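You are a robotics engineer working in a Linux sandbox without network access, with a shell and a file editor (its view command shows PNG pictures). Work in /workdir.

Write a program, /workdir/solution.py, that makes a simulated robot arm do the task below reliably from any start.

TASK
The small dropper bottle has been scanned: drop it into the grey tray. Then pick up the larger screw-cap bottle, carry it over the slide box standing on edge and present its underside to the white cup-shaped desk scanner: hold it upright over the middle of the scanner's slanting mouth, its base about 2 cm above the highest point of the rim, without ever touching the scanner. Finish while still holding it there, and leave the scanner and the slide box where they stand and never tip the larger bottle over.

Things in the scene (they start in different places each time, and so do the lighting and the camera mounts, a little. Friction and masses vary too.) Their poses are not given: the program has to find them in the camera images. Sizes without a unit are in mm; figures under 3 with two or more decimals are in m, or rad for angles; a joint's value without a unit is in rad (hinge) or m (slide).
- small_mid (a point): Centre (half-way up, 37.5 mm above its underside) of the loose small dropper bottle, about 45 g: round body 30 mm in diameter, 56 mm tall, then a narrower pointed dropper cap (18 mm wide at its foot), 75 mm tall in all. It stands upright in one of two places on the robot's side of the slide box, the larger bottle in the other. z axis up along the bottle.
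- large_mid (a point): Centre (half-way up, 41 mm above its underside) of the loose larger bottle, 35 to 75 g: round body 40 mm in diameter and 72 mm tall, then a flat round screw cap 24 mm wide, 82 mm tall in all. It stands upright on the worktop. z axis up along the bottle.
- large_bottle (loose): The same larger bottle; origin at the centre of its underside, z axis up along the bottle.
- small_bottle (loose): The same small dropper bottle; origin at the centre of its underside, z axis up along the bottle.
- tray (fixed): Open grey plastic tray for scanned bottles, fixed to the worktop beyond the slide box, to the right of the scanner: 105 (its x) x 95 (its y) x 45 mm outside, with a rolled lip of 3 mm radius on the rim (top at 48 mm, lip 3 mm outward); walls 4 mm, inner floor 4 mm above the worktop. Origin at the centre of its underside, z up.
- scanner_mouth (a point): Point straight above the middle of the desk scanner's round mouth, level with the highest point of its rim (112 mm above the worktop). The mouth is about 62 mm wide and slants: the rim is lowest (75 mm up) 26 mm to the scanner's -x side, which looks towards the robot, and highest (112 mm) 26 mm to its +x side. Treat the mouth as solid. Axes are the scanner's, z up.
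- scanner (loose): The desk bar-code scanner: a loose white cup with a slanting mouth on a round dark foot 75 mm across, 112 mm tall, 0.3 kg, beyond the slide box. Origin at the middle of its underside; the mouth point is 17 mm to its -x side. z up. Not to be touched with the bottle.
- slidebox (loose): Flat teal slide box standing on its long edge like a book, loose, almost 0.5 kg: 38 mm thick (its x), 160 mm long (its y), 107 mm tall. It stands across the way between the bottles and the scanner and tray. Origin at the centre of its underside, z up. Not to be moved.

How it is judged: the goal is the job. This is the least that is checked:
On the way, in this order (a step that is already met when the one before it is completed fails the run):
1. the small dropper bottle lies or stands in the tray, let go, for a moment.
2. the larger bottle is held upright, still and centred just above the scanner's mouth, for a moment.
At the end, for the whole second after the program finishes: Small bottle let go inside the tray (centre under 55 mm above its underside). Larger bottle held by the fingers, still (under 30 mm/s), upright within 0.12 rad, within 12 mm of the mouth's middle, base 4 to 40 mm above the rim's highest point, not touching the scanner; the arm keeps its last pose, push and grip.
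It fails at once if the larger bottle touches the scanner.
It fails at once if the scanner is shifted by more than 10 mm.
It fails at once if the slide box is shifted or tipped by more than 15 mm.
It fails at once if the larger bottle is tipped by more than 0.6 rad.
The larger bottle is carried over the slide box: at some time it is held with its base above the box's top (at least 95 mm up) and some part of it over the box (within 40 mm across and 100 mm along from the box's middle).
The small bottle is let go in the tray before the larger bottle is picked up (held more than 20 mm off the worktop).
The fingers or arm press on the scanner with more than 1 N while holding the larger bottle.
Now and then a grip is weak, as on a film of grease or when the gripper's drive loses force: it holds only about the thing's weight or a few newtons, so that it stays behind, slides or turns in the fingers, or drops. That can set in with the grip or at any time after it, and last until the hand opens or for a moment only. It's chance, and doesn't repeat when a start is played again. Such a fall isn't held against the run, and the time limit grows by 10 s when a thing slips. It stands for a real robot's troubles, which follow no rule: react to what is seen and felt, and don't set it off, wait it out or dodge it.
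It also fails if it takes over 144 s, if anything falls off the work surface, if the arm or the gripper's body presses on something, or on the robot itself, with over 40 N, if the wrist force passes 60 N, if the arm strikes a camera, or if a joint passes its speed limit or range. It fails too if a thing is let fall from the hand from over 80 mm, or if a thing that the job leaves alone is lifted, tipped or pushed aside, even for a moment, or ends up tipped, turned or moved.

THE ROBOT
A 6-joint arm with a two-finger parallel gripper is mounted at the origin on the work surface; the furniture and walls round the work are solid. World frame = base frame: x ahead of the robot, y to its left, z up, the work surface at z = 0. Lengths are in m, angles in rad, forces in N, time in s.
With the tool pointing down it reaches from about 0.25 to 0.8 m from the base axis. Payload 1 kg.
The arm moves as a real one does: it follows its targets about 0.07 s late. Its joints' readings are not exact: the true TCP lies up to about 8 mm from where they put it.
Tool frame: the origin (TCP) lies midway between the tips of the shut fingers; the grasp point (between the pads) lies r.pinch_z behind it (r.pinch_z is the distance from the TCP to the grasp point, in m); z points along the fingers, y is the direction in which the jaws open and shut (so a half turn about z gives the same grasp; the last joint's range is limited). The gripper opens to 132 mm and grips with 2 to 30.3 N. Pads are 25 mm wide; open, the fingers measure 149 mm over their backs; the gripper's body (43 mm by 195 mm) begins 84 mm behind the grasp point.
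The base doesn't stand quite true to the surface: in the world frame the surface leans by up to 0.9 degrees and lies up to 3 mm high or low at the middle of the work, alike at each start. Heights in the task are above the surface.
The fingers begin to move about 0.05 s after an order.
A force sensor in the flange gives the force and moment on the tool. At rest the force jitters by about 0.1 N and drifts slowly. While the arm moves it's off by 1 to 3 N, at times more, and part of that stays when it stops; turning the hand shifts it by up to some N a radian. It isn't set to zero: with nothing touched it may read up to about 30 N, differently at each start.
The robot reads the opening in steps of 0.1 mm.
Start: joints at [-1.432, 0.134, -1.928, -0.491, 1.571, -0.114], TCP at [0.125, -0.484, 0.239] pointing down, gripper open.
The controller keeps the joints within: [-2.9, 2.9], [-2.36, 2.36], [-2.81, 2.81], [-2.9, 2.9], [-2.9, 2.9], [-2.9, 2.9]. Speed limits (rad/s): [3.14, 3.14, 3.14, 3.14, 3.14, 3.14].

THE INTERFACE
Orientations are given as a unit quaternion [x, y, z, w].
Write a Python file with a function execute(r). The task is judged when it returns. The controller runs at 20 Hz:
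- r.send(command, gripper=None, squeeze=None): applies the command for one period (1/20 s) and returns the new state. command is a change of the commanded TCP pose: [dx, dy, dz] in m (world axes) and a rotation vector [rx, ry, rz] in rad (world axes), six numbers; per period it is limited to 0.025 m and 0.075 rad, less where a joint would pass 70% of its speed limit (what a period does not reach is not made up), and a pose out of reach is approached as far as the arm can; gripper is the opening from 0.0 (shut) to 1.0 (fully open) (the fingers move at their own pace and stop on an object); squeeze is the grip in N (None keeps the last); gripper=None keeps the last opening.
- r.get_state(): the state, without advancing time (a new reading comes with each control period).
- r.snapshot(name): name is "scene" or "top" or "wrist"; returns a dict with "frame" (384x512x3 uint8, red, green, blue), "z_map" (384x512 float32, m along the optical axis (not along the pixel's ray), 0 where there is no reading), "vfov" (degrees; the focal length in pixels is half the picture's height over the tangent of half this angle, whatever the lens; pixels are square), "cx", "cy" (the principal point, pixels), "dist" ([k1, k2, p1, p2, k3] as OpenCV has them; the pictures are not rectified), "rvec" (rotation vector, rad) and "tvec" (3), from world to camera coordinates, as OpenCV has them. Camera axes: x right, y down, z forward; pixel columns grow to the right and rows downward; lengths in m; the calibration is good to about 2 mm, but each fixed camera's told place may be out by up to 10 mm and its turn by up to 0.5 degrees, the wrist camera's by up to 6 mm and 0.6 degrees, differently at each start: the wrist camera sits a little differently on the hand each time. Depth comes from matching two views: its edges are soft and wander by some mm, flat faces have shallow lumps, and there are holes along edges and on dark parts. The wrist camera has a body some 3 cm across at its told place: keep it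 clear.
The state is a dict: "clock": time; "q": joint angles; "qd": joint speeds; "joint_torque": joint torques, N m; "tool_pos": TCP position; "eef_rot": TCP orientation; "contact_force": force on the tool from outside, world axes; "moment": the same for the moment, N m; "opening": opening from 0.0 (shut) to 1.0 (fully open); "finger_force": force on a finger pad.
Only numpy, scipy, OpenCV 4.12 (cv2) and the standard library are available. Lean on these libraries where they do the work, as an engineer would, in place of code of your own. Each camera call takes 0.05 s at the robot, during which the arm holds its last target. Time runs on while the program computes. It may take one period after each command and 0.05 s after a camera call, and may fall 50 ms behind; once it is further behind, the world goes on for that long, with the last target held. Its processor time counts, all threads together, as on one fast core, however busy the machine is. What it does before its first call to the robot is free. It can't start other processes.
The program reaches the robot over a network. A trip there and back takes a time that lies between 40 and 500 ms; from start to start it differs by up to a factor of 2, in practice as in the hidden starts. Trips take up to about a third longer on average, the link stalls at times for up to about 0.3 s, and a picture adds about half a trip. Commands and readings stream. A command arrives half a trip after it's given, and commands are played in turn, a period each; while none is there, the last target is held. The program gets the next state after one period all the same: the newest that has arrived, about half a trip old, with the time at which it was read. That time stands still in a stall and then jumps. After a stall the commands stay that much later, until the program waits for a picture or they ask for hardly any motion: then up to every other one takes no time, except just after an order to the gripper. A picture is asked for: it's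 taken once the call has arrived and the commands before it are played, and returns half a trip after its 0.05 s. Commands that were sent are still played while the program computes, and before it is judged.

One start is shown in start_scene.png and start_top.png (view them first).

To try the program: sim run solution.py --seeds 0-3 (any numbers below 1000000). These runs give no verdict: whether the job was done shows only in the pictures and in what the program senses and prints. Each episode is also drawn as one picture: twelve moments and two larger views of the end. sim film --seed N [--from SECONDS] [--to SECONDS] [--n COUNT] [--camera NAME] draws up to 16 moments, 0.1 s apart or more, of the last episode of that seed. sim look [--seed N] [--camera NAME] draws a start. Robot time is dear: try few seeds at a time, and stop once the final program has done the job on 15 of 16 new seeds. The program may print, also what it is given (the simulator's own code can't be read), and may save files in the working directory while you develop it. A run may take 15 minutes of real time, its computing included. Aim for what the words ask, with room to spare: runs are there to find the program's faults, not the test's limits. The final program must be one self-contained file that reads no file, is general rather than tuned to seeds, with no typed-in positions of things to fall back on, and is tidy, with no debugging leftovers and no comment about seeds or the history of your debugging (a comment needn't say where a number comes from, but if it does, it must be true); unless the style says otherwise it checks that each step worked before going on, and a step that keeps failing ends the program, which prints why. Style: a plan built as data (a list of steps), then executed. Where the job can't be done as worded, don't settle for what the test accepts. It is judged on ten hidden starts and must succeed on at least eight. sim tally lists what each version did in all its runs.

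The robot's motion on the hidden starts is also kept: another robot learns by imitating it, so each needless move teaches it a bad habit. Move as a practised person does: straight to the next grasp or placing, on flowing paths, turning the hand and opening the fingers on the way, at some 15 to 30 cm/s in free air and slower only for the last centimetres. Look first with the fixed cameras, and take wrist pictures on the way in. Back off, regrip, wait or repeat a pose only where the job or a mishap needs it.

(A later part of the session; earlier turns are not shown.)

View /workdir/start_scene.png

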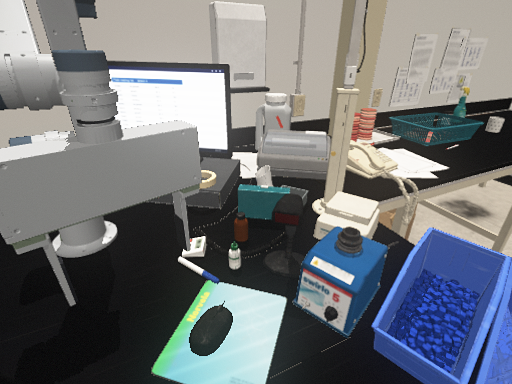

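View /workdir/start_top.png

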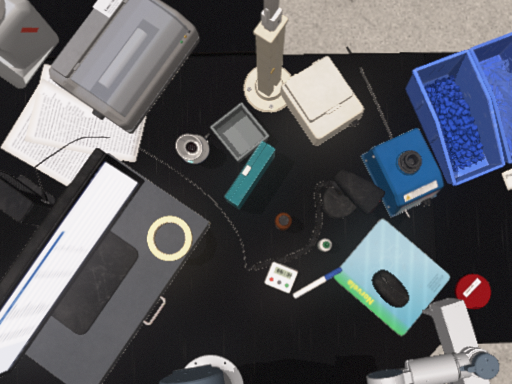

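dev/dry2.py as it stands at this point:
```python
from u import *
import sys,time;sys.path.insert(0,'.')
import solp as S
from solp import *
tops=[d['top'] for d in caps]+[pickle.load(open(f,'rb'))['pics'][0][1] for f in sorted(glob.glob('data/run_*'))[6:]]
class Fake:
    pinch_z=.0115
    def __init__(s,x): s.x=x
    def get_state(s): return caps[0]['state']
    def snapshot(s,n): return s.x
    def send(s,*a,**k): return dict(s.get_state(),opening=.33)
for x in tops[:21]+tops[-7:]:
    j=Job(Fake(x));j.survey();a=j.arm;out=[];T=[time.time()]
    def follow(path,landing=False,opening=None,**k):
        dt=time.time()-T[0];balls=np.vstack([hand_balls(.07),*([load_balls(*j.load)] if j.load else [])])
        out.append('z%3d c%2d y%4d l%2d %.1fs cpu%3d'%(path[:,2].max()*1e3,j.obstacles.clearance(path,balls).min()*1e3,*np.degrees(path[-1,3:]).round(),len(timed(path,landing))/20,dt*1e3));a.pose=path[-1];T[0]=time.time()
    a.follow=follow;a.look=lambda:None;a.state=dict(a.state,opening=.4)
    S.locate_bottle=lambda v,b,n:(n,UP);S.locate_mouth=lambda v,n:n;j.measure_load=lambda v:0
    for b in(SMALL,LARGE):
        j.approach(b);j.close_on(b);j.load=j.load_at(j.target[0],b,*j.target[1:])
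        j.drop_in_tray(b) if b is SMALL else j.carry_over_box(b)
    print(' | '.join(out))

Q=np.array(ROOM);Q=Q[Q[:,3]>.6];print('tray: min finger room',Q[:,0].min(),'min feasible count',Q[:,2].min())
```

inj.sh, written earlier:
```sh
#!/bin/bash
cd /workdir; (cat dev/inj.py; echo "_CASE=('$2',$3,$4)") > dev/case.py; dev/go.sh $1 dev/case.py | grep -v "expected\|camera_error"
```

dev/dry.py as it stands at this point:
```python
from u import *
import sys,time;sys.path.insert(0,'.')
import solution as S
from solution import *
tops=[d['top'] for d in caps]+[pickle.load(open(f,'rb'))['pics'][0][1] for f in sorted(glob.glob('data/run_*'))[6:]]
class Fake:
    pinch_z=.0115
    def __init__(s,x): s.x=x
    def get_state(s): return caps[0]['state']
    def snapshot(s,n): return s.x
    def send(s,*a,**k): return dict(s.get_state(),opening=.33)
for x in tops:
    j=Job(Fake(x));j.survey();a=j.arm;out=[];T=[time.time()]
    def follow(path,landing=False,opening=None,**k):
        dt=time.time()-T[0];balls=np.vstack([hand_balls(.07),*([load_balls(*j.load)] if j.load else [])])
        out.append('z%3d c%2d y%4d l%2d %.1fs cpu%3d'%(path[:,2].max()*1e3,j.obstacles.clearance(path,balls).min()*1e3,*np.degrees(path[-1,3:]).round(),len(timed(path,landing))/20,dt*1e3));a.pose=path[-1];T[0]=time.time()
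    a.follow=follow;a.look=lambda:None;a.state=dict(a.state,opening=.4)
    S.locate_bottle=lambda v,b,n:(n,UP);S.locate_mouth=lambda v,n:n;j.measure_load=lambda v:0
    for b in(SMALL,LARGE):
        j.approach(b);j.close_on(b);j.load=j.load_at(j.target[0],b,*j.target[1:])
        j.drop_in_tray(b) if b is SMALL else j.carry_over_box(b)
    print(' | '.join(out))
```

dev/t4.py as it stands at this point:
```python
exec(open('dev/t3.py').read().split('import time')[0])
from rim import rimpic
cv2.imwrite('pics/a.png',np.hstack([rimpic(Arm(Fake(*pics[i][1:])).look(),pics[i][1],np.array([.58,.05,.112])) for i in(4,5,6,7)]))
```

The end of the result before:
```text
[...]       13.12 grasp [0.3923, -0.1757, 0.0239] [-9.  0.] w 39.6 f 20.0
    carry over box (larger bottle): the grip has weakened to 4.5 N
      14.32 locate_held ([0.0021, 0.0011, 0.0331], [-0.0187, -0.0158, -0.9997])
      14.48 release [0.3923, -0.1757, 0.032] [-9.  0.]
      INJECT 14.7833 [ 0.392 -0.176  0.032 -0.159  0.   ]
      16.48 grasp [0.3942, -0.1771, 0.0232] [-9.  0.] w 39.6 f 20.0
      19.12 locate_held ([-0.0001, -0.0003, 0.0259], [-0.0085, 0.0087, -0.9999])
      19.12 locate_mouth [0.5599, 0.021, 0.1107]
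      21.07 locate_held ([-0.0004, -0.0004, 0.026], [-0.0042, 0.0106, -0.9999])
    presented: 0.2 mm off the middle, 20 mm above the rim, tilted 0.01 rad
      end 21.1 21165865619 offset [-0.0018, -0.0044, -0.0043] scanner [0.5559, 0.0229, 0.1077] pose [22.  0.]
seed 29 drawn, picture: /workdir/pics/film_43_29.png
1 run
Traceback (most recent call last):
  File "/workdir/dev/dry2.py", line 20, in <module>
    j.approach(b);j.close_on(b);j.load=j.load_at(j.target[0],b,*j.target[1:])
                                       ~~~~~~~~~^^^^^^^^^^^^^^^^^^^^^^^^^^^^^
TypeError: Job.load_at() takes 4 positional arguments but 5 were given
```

```bash
cd /workdir; sed -i 's/\*j.target\[1:\]/*j.target[1:3]/' dev/dry.py dev/dry2.py; python3 dev/dry2.py | sed 's/cpu *[0-9]*//g' | cut -c1-175; dev/inj.sh 29 larger 15 4
```

```text
z238 c29 y -26 l 0 2.1s  | z110 c29 y -26 l 0 0.8s  | z165 c12 y  -4 l 0 2.5s  | z137 c12 y -41 l22 2.3s  | z117 c29 y -41 l22 0.9s  | z180 c29 y  26 l22 2.5s 
z238 c29 y -38 l12 1.8s  | z110 c25 y -38 l12 0.8s  | z165 c 9 y   8 l12 2.9s  | z137 c 9 y -26 l 0 1.9s  | z117 c29 y -26 l 0 0.9s  | z179 c29 y  22 l 0 2.0s 
z238 c29 y -37 l12 1.9s  | z110 c25 y -37 l12 0.8s  | z165 c13 y   3 l12 2.8s  | z137 c13 y -24 l 0 1.9s  | z117 c29 y -24 l 0 0.9s  | z179 c29 y  18 l 0 1.9s 
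z238 c29 y -20 l 0 1.9s  | z110 c25 y -20 l 0 0.8s  | z165 c 9 y  -7 l 0 2.7s  | z137 c 9 y -17 l 0 1.8s  | z117 c26 y -17 l 0 0.9s  | z179 c26 y  16 l 0 1.8s 
z238 c29 y -15 l 0 1.9s  | z110 c24 y -15 l 0 0.8s  | z165 c11 y  -9 l 0 2.6s  | z137 c11 y  -9 l 0 1.8s  | z117 c27 y  -9 l 0 0.9s  | z179 c27 y  24 l 0 1.9s 
z238 c29 y -24 l 0 2.1s  | z110 c28 y -24 l 0 0.8s  | z165 c11 y  -7 l 0 2.4s  | z137 c11 y -39 l12 2.2s  | z117 c26 y -39 l12 0.9s  | z179 c26 y  29 l12 2.5s 
z238 c29 y -68 l 0 1.5s  | z110 c25 y -68 l 0 0.8s  | z165 c 8 y -13 l 0 3.0s  | z137 c 8 y -24 l 0 1.8s  | z117 c28 y -24 l 0 0.9s  | z179 c28 y  13 l 0 1.8s 
z238 c29 y -26 l 0 2.1s  | z110 c25 y -26 l 0 0.8s  | z165 c10 y  -8 l 0 2.5s  | z137 c10 y -41 l12 2.2s  | z117 c29 y -41 l12 0.9s  | z179 c29 y  25 l12 2.5s 
z238 c29 y -16 l 0 2.2s  | z110 c28 y -16 l 0 0.8s  | z165 c 7 y  -3 l 0 2.4s  | z137 c 7 y -34 l 0 2.1s  | z117 c25 y -34 l 0 0.9s  | z179 c25 y  22 l 0 2.3s 
z238 c29 y   1 l 0 2.4s  | z110 c28 y   1 l 0 0.8s  | z165 c 7 y  -7 l 0 2.4s  | z137 c 7 y -33 l12 2.1s  | z117 c25 y -33 l12 0.9s  | z179 c25 y  25 l12 2.4s 
z238 c29 y -13 l 0 1.9s  | z110 c25 y -13 l 0 0.8s  | z165 c11 y   2 l 0 2.6s  | z137 c11 y -26 l 0 1.9s  | z117 c29 y -26 l 0 0.9s  | z179 c29 y  22 l 0 2.0s 
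z238 c29 y -23 l 0 1.9s  | z110 c27 y -23 l 0 0.8s  | z165 c 7 y  -6 l 0 2.7s  | z137 c 7 y -24 l 0 1.9s  | z117 c27 y -24 l 0 0.9s  | z179 c27 y  15 l 0 1.9s 
z238 c29 y -26 l 0 2.1s  | z110 c29 y -26 l 0 0.8s  | z165 c12 y  -7 l 0 2.4s  | z137 c12 y -40 l12 2.2s  | z117 c29 y -40 l12 0.9s  | z179 c29 y  25 l12 2.5s 
z238 c29 y -23 l 0 2.2s  | z110 c29 y -23 l 0 0.8s  | z165 c11 y  -3 l 0 2.4s  | z137 c11 y -40 l22 2.2s  | z117 c29 y -40 l22 0.9s  | z180 c29 y  29 l22 2.6s 
z238 c29 y -36 l12 1.9s  | z110 c27 y -36 l12 0.8s  | z165 c 8 y  14 l12 2.9s  | z137 c 8 y -23 l 0 2.0s  | z117 c29 y -23 l 0 0.9s  | z179 c29 y  19 l 0 1.9s 
z238 c29 y -15 l 0 2.2s  | z110 c25 y -15 l 0 0.8s  | z165 c 9 y -23 l 0 2.4s  | z137 c 9 y -42 l12 2.1s  | z117 c29 y -42 l12 0.9s  | z179 c29 y  25 l12 2.5s 
z238 c29 y   0 l 0 2.1s  | z110 c25 y   0 l 0 0.8s  | z165 c11 y  -6 l 0 2.8s  | z137 c11 y -24 l 0 1.8s  | z117 c29 y -24 l 0 0.9s  | z179 c29 y  22 l 0 1.9s 
z238 c29 y -26 l 0 2.1s  | z110 c26 y -26 l 0 0.8s  | z165 c 6 y  -7 l 0 2.4s  | z137 c 6 y -42 l22 2.3s  | z117 c29 y -42 l22 0.9s  | z180 c29 y  30 l22 2.6s 
z238 c29 y  -4 l 0 2.0s  | z110 c27 y  -4 l 0 0.8s  | z165 c 8 y  -8 l 0 2.6s  | z137 c 8 y -26 l 0 1.9s  | z117 c29 y -26 l 0 0.9s  | z179 c29 y  18 l 0 1.9s 
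z238 c29 y -10 l12 2.0s  | z110 c24 y -10 l12 0.8s  | z165 c 6 y  13 l12 2.7s  | z137 c 6 y -12 l 0 1.9s  | z117 c26 y -12 l 0 0.9s  | z179 c26 y  19 l 0 1.7s 
z238 c29 y  -5 l 0 2.3s  | z110 c26 y  -5 l 0 0.8s  | z165 c 5 y -10 l 0 2.4s  | z137 c 5 y -39 l12 2.1s  | z117 c29 y -39 l12 0.9s  | z179 c29 y  26 l12 2.4s 
z238 c29 y -73 l 0 1.5s  | z110 c25 y -73 l 0 0.8s  | z165 c13 y  -7 l 0 3.0s  | z137 c13 y -26 l 0 1.8s  | z117 c29 y -26 l 0 0.9s  | z179 c29 y  20 l 0 1.9s 
z238 c29 y -20 l12 1.9s  | z110 c25 y -20 l12 0.8s  | z165 c 7 y  18 l12 2.8s  | z137 c 7 y -18 l 0 1.9s  | z117 c24 y -18 l 0 0.9s  | z179 c24 y  15 l 0 1.8s 
z238 c29 y -20 l12 1.9s  | z110 c25 y -20 l12 0.8s  | z165 c 7 y  18 l12 2.8s  | z137 c 7 y -18 l 0 1.9s  | z117 c24 y -18 l 0 0.9s  | z179 c24 y  15 l 0 1.8s 
z238 c29 y -20 l12 1.9s  | z110 c25 y -20 l12 0.8s  | z165 c 7 y  18 l12 2.8s  | z137 c 7 y -18 l 0 1.9s  | z117 c24 y -18 l 0 0.9s  | z179 c24 y  15 l 0 1.8s 
z238 c29 y -16 l12 1.9s  | z110 c24 y -16 l12 0.8s  | z165 c12 y  16 l12 2.8s  | z137 c12 y -13 l 0 1.9s  | z117 c24 y -13 l 0 0.9s  | z179 c24 y  21 l 0 1.8s 
z238 c29 y -20 l12 1.9s  | z110 c25 y -20 l12 0.8s  | z165 c 7 y  18 l12 2.8s  | z137 c 7 y -18 l 0 1.9s  | z117 c24 y -18 l 0 0.9s  | z179 c24 y  15 l 0 1.8s 
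z238 c29 y -16 l12 1.9s  | z110 c24 y -16 l12 0.8s  | z165 c12 y  16 l12 2.8s  | z137 c12 y -13 l 0 1.9s  | z117 c24 y -13 l 0 0.9s  | z179 c24 y  21 l 0 1.8s 
tray: min finger room 0.009619524702429771 min feasible count 18.0
seed 29: ran (49.11 s, 0.72 s of it while the program computed)
  peaks (forces smoothed over 0.04 s; joint_speed as a share of its limit): {'wrist_N': 6.47, 'joint_speed': 0.39}
  printed:
       3.72 locate_bottle ([0.3473, -0.3035, -0.0045], [0.0, 0.0, 1.0])
       5.52 grasp [0.3496, -0.3041, 0.0233] [-16.  12.] w 29.7 f 14.0
       8.28 release [0.6188, -0.0983, 0.0343] [16. 12.]
      11.41 locate_bottle ([0.3921, -0.1756, -0.0037], [0.0, 0.0, 1.0])
      13.28 grasp [0.3921, -0.1756, 0.0238] [-9.  0.] w 39.6 f 20.0
      INJECT 13.9917 [ 0.403 -0.163  0.157 -0.125  0.   ]
    carry over box (larger bottle): the grip has weakened to 0.0 N
      18.84 locate_bottle ([0.4149, -0.1833, 0.0163], [-0.2759, -0.9612, -0.0082])
      19.80 locate_bottle ([0.4151, -0.1829, 0.0164], [-0.2746, -0.9615, -0.0098])
      25.32 grasp [0.412, -0.1935, 0.0054] [-106.  -20.] w 39.8 f 20.0
    confirm grip (larger bottle): the larger bottle has to be stood up
      26.18 locate_held ([-0.0256, 0.0002, 0.0037], [0.8797, -0.0097, -0.4755])
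      33.00 release [0.3984, -0.1707, 0.0218] [26. 62.]
      39.23 locate_bottle ([0.3829, -0.1794, -0.0038], [0.0, 0.0, 1.0])
      41.10 grasp [0.3829, -0.1794, 0.0237] [-25.   0.] w 39.6 f 20.0
      43.92 locate_held ([0.0, -0.0009, 0.0285], [-0.0055, 0.02, -0.9998])
      43.97 locate_mouth [0.5598, 0.0211, 0.1106]
      45.88 locate_held ([0.0002, -0.0007, 0.0284], [-0.0088, 0.0183, -0.9998])
    presented: 0.9 mm off the middle, 21 mm above the rim, tilted 0.02 rad
      end 45.9 21219628620 offset [-0.0019, -0.0044, -0.0045] scanner [0.5558, 0.0229, 0.1075] pose [21.  0.]
seed 29 drawn, picture: /workdir/pics/film_44_29.png
1 run
```

```bash
cd /workdir; python3 - <<'E'
import re,ast
s=open('solution.py').read();t=ast.parse(s)
names={n.name for n in ast.walk(t) if isinstance(n,(ast.FunctionDef,ast.ClassDef))}|{n.id for n in ast.walk(t) if isinstance(n,ast.Name) and isinstance(n.ctx,ast.Store)}|{a.name for n in ast.walk(t) if isinstance(n,ast.ImportFrom) for a in n.names}
print([n for n in names if len(re.findall(r'\b'+n+r'\b',s))<2]); print(re.findall(r'seed|open\(|pickle',s))
E
md5sum solution.py; sim run solution.py --seeds 200-203; sim run solution.py --seeds 204-207
```

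```text
['__str__', 'execute']
[]
d0198687ccfac311438c687a47c2b0ac  solution.py
seed 200: ran (20.62 s, 0.34 s of it while the program computed)
  peaks (forces smoothed over 0.04 s; joint_speed as a share of its limit): {'wrist_N': 3.06, 'joint_speed': 0.38}
  printed:
    presented: 0.7 mm off the middle, 21 mm above the rim, tilted 0.03 rad
seed 201: ran (21.22 s, 0.31 s of it while the program computed)
  peaks (forces smoothed over 0.04 s; joint_speed as a share of its limit): {'wrist_N': 2.95, 'joint_speed': 0.38}
  printed:
    drop in tray (small bottle): the grip has weakened to 6.6 N
    presented: 0.9 mm off the middle, 21 mm above the rim, tilted 0.00 rad
seed 202: ran (20.46 s, 0.38 s of it while the program computed)
  peaks (forces smoothed over 0.04 s; joint_speed as a share of its limit): {'wrist_N': 2.54, 'joint_speed': 0.39}
  printed:
    presented: 1.8 mm off the middle, 20 mm above the rim, tilted 0.05 rad
seed 203: ran (19.42 s, 0.21 s of it while the program computed)
  peaks (forces smoothed over 0.04 s; joint_speed as a share of its limit): {'wrist_N': 2.75, 'joint_speed': 0.39}
  printed:
    presented: 0.8 mm off the middle, 20 mm above the rim, tilted 0.02 rad
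seed 200 drawn, picture: /workdir/pics/film_48_200.png
seed 201 drawn, picture: /workdir/pics/film_48_201.png
seed 202 drawn, picture: /workdir/pics/film_48_202.png
seed 203 drawn, picture: /workdir/pics/film_48_203.png
4 run
seed 204: ran (19.52 s, 0.37 s of it while the program computed)
  peaks (forces smoothed over 0.04 s; joint_speed as a share of its limit): {'wrist_N': 1.88, 'joint_speed': 0.36}
  printed:
    presented: 0.2 mm off the middle, 20 mm above the rim, tilted 0.02 rad
seed 205: ran (18.13 s, 0.35 s of it while the program computed)
  peaks (forces smoothed over 0.04 s; joint_speed as a share of its limit): {'wrist_N': 1.84, 'joint_speed': 0.35}
  printed:
    presented: 0.6 mm off the middle, 20 mm above the rim, tilted 0.02 rad
seed 206: ran (18.43 s, 0.4 s of it while the program computed)
  peaks (forces smoothed over 0.04 s; joint_speed as a share of its limit): {'wrist_N': 1.84, 'joint_speed': 0.35}
  printed:
    presented: 0.3 mm off the middle, 20 mm above the rim, tilted 0.01 rad
seed 207: ran (17.83 s, 0.38 s of it while the program computed)
  peaks (forces smoothed over 0.04 s; joint_speed as a share of its limit): {'wrist_N': 1.84, 'joint_speed': 0.35}
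  printed:
    presented: 1.1 mm off the middle, 21 mm above the rim, tilted 0.01 rad
seed 204 drawn, picture: /workdir/pics/film_52_204.png
seed 205 drawn, picture: /workdir/pics/film_52_205.png
seed 206 drawn, picture: /workdir/pics/film_52_206.png
seed 207 drawn, picture: /workdir/pics/film_52_207.png
4 run
```

```bash
cd /workdir; sim run solution.py --seeds 208-211; sim run solution.py --seeds 212-215; python3 - <<'E'
import cv2,glob,numpy as np
ims=[]
for s in range(200,216):
    im=cv2.imread(glob.glob('pics/film_*_%d.png'%s)[0]);w=cv2.resize(im[675:,:600],(320,240));sc=cv2.resize(im[450+50:450+150,900+110:900+190],(192,240),interpolation=cv2.INTER_CUBIC)
    x=np.hstack([w,sc]);x=(255*(x/255.)**.7).astype(np.uint8);cv2.putText(x,str(s),(250,20),0,.7,(0,255,255),2);ims.append(x)
cv2.imwrite('pics/a.png',np.vstack([np.hstack(ims[i:i+4]) for i in range(0,16,4)]))
E
```

View /workdir/pics/a.png

```text
seed 208: ran (25.27 s, 0.46 s of it while the program computed)
  peaks (forces smoothed over 0.04 s; joint_speed as a share of its limit): {'wrist_N': 8.35, 'joint_speed': 0.36}
  printed:
    drop in tray (small bottle): the grip has weakened to 3.3 N
    carry over box (larger bottle): the grip has weakened to 9.4 N
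    presented: 0.8 mm off the middle, 21 mm above the rim, tilted 0.01 rad
seed 209: ran (23.22 s, 0.4 s of it while the program computed)
  peaks (forces smoothed over 0.04 s; joint_speed as a share of its limit): {'wrist_N': 2.52, 'joint_speed': 0.38}
  printed:
    carry over box (larger bottle): the grip has weakened to 9.2 N
    presented: 1.5 mm off the middle, 20 mm above the rim, tilted 0.02 rad
seed 210: ran (19.63 s, 0.37 s of it while the program computed)
  peaks (forces smoothed over 0.04 s; joint_speed as a share of its limit): {'wrist_N': 1.52, 'joint_speed': 0.35}
  printed:
    presented: 0.8 mm off the middle, 21 mm above the rim, tilted 0.02 rad
seed 211: ran (22.74 s, 0.46 s of it while the program computed)
  peaks (forces smoothed over 0.04 s; joint_speed as a share of its limit): {'wrist_N': 5.94, 'joint_speed': 0.35}
  printed:
    carry over box (larger bottle): the grip has weakened to 5.9 N
    presented: 1.0 mm off the middle, 21 mm above the rim, tilted 0.01 rad
seed 208 drawn, picture: /workdir/pics/film_56_208.png
seed 209 drawn, picture: /workdir/pics/film_56_209.png
seed 210 drawn, picture: /workdir/pics/film_56_210.png
seed 211 drawn, picture: /workdir/pics/film_56_211.png
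4 run
seed 212: ran (24.16 s, 0.47 s of it while the program computed)
  peaks (forces smoothed over 0.04 s; joint_speed as a share of its limit): {'wrist_N': 2.41, 'joint_speed': 0.35}
  printed:
    drop in tray (small bottle): the grip has weakened to 3.8 N
    carry over box (larger bottle): the grip has weakened to 6.3 N
    presented: 0.2 mm off the middle, 20 mm above the rim, tilted 0.00 rad
seed 213: ran (20.87 s, 0.41 s of it while the program computed)
  peaks (forces smoothed over 0.04 s; joint_speed as a share of its limit): {'wrist_N': 7.08, 'joint_speed': 0.37}
  printed:
    carry over box (larger bottle): the grip has weakened to 9.5 N
    presented: 0.5 mm off the middle, 20 mm above the rim, tilted 0.02 rad
seed 214: ran (17.54 s, 0.35 s of it while the program computed)
  peaks (forces smoothed over 0.04 s; joint_speed as a share of its limit): {'wrist_N': 1.98, 'joint_speed': 0.39}
  printed:
    presented: 0.8 mm off the middle, 21 mm above the rim, tilted 0.01 rad
seed 215: ran (18.97 s, 0.17 s of it while the program computed)
  peaks (forces smoothed over 0.04 s; joint_speed as a share of its limit): {'wrist_N': 2.96, 'joint_speed': 0.34}
  printed:
    presented: 0.5 mm off the middle, 20 mm above the rim, tilted 0.00 rad
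seed 212 drawn, picture: /workdir/pics/film_60_212.png
seed 213 drawn, picture: /workdir/pics/film_60_213.png
seed 214 drawn, picture: /workdir/pics/film_60_214.png
seed 215 drawn, picture: /workdir/pics/film_60_215.png
4 run
```

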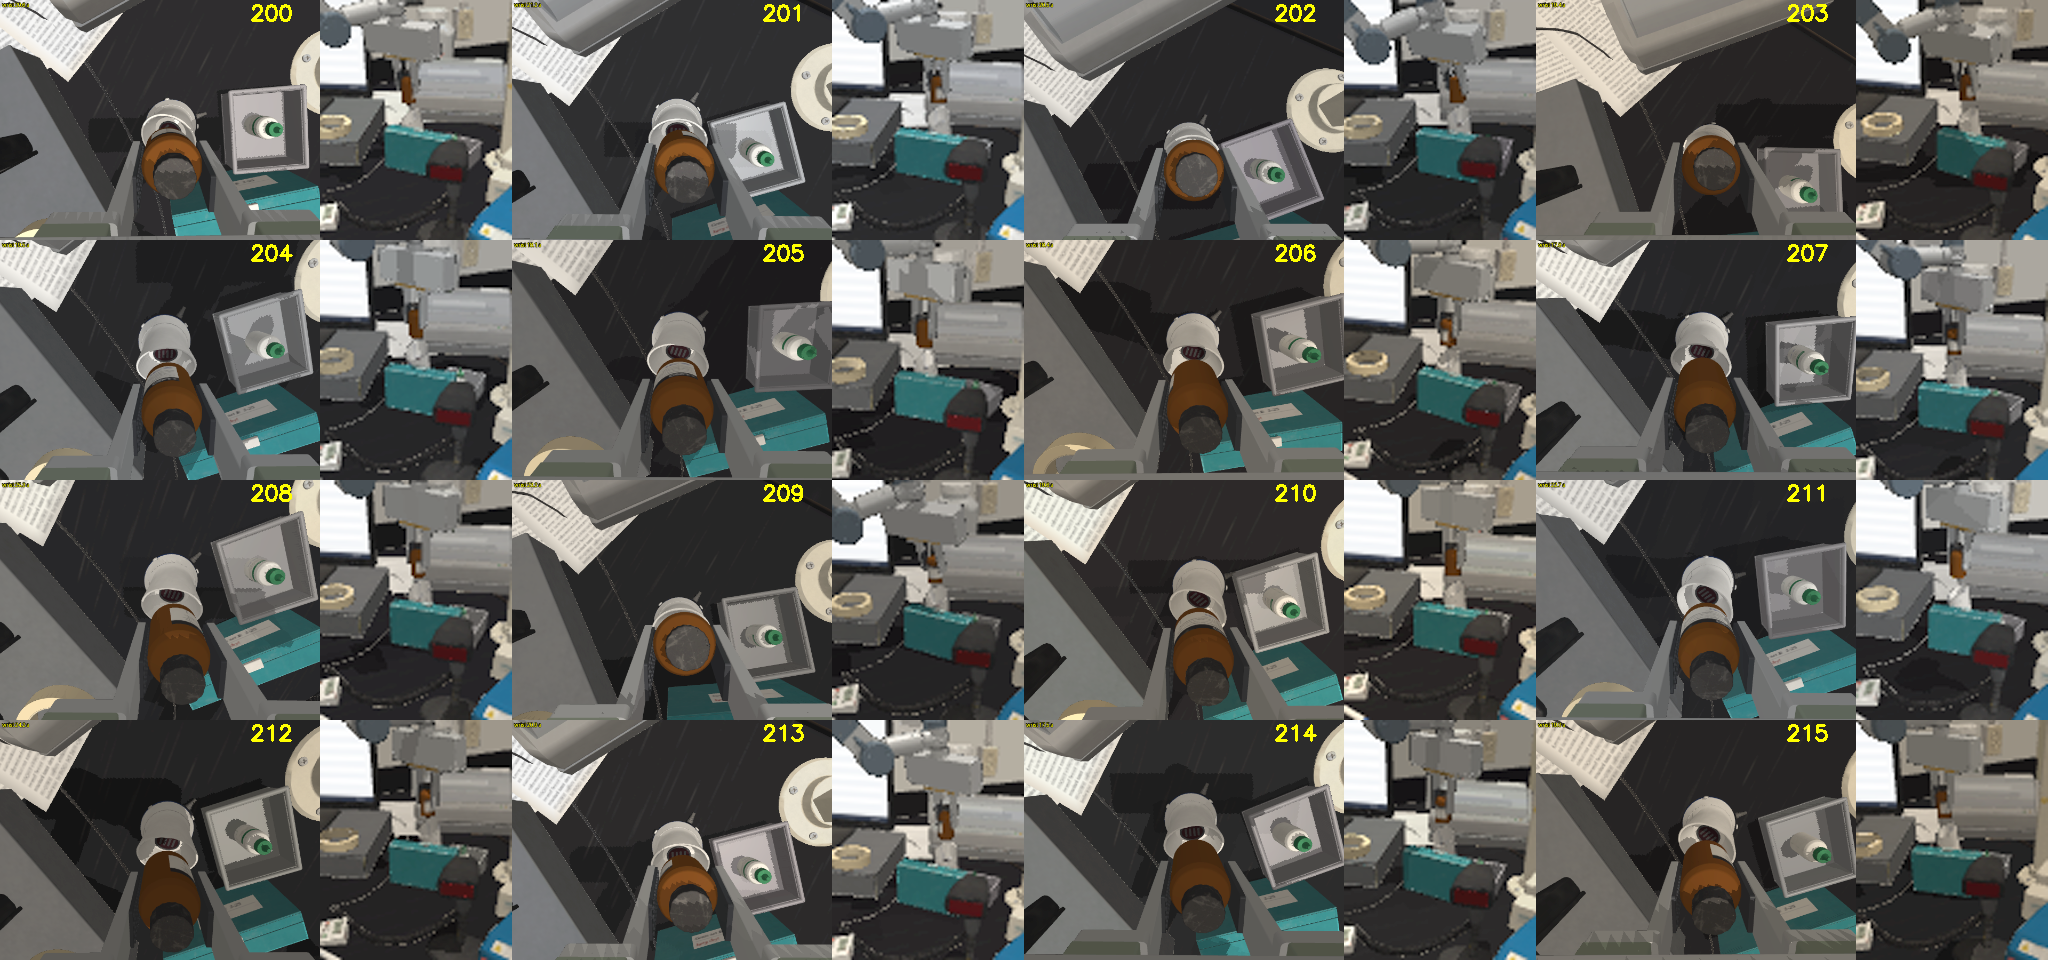

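```bash
cd /workdir; sim film --seed 208 --from 5 --to 21 --n 16 --camera wrist; cp $(ls -t pics/part_*208.png | head -1) pics/b.png; sim tally | tail -30; md5sum solution.py
```

View /workdir/pics/b.png

```text
picture: /workdir/pics/part_5_208.png
versions 1-12: 32 runs
version 13, dev/try.py: 1 runs, on seeds 26; peak wrist force 2 N, highest fall 110 mm, largest shift of a thing to be left alone 0 mm
version 14, dev/try.py: 1 runs, on seeds 27; peak wrist force 1 N, highest fall 82 mm, largest shift of a thing to be left alone 0 mm
version 15, dev/try.py: 1 runs, on seeds 28; peak wrist force 1 N, highest fall 0 mm, largest shift of a thing to be left alone 0 mm
version 16, dev/try.py: 1 runs, on seeds 26; peak wrist force 2 N, highest fall 99 mm, largest shift of a thing to be left alone 0 mm
version 17, dev/try.py: 1 runs, on seeds 27; peak wrist force 1 N, highest fall 82 mm, largest shift of a thing to be left alone 0 mm
version 18, dev/try.py: 1 runs, on seeds 27; peak wrist force 25 N, highest fall 91 mm, largest shift of a thing to be left alone 0 mm
version 19, dev/try.py: 1 runs, on seeds 27; peak wrist force 34 N, highest fall 82 mm, largest shift of a thing to be left alone 0 mm
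version 20, dev/try.py: 1 runs, on seeds 27; peak wrist force 62 N, highest fall 82 mm, largest shift of a thing to be left alone 0 mm
version 21, dev/try.py: 1 runs, on seeds 29; peak wrist force 7 N, highest fall 102 mm, largest shift of a thing to be left alone 0 mm
version 22, dev/try.py: 1 runs, on seeds 27; peak wrist force 1 N, highest fall 82 mm, largest shift of a thing to be left alone 0 mm
version 23, dev/try.py: 2 runs, on seeds 29; peak wrist force 6 N, highest fall 103 mm, largest shift of a thing to be left alone 0 mm
version 24, solution.py as it stands: 16 runs, on seeds 200-215; peak wrist force 8 N, highest fall 2 mm, largest shift of a thing to be left alone 0 mm
d0198687ccfac311438c687a47c2b0ac  solution.py
```

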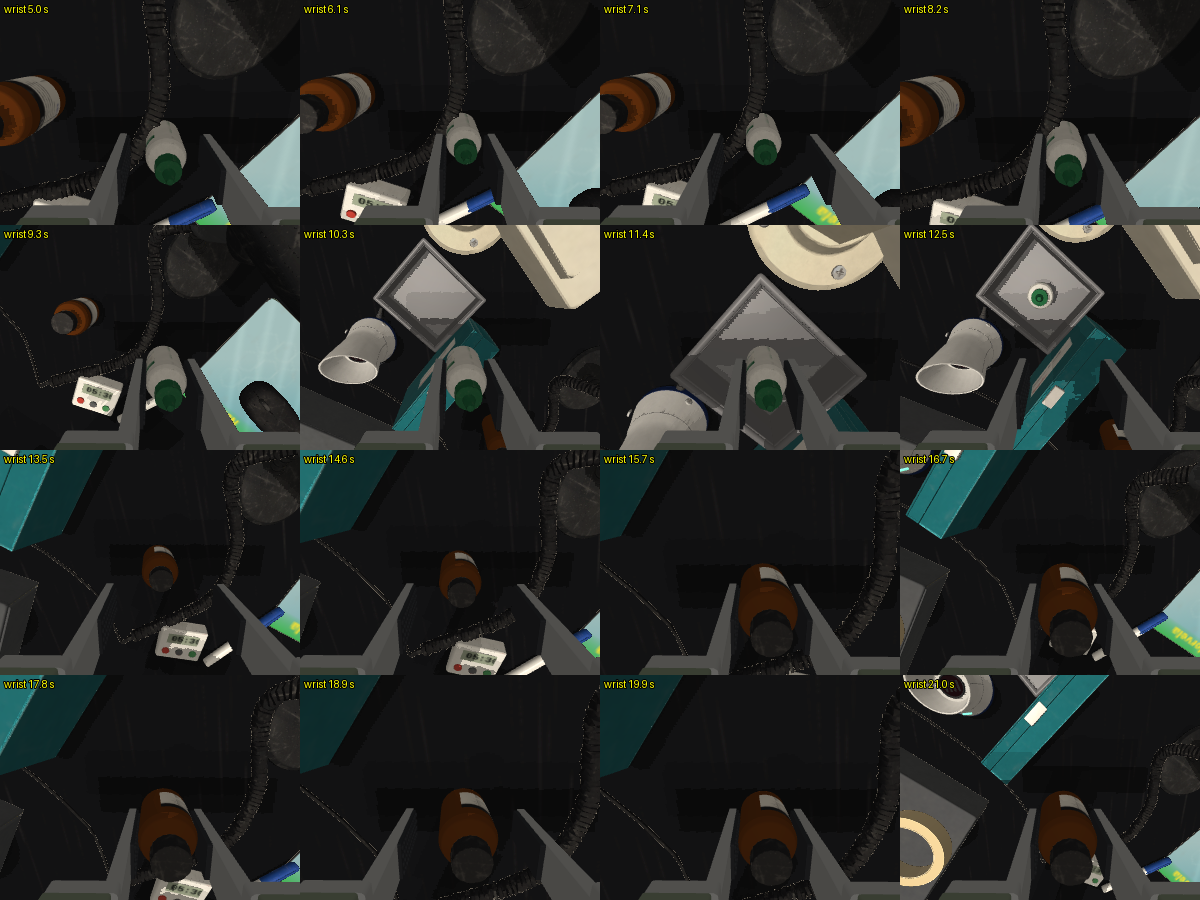

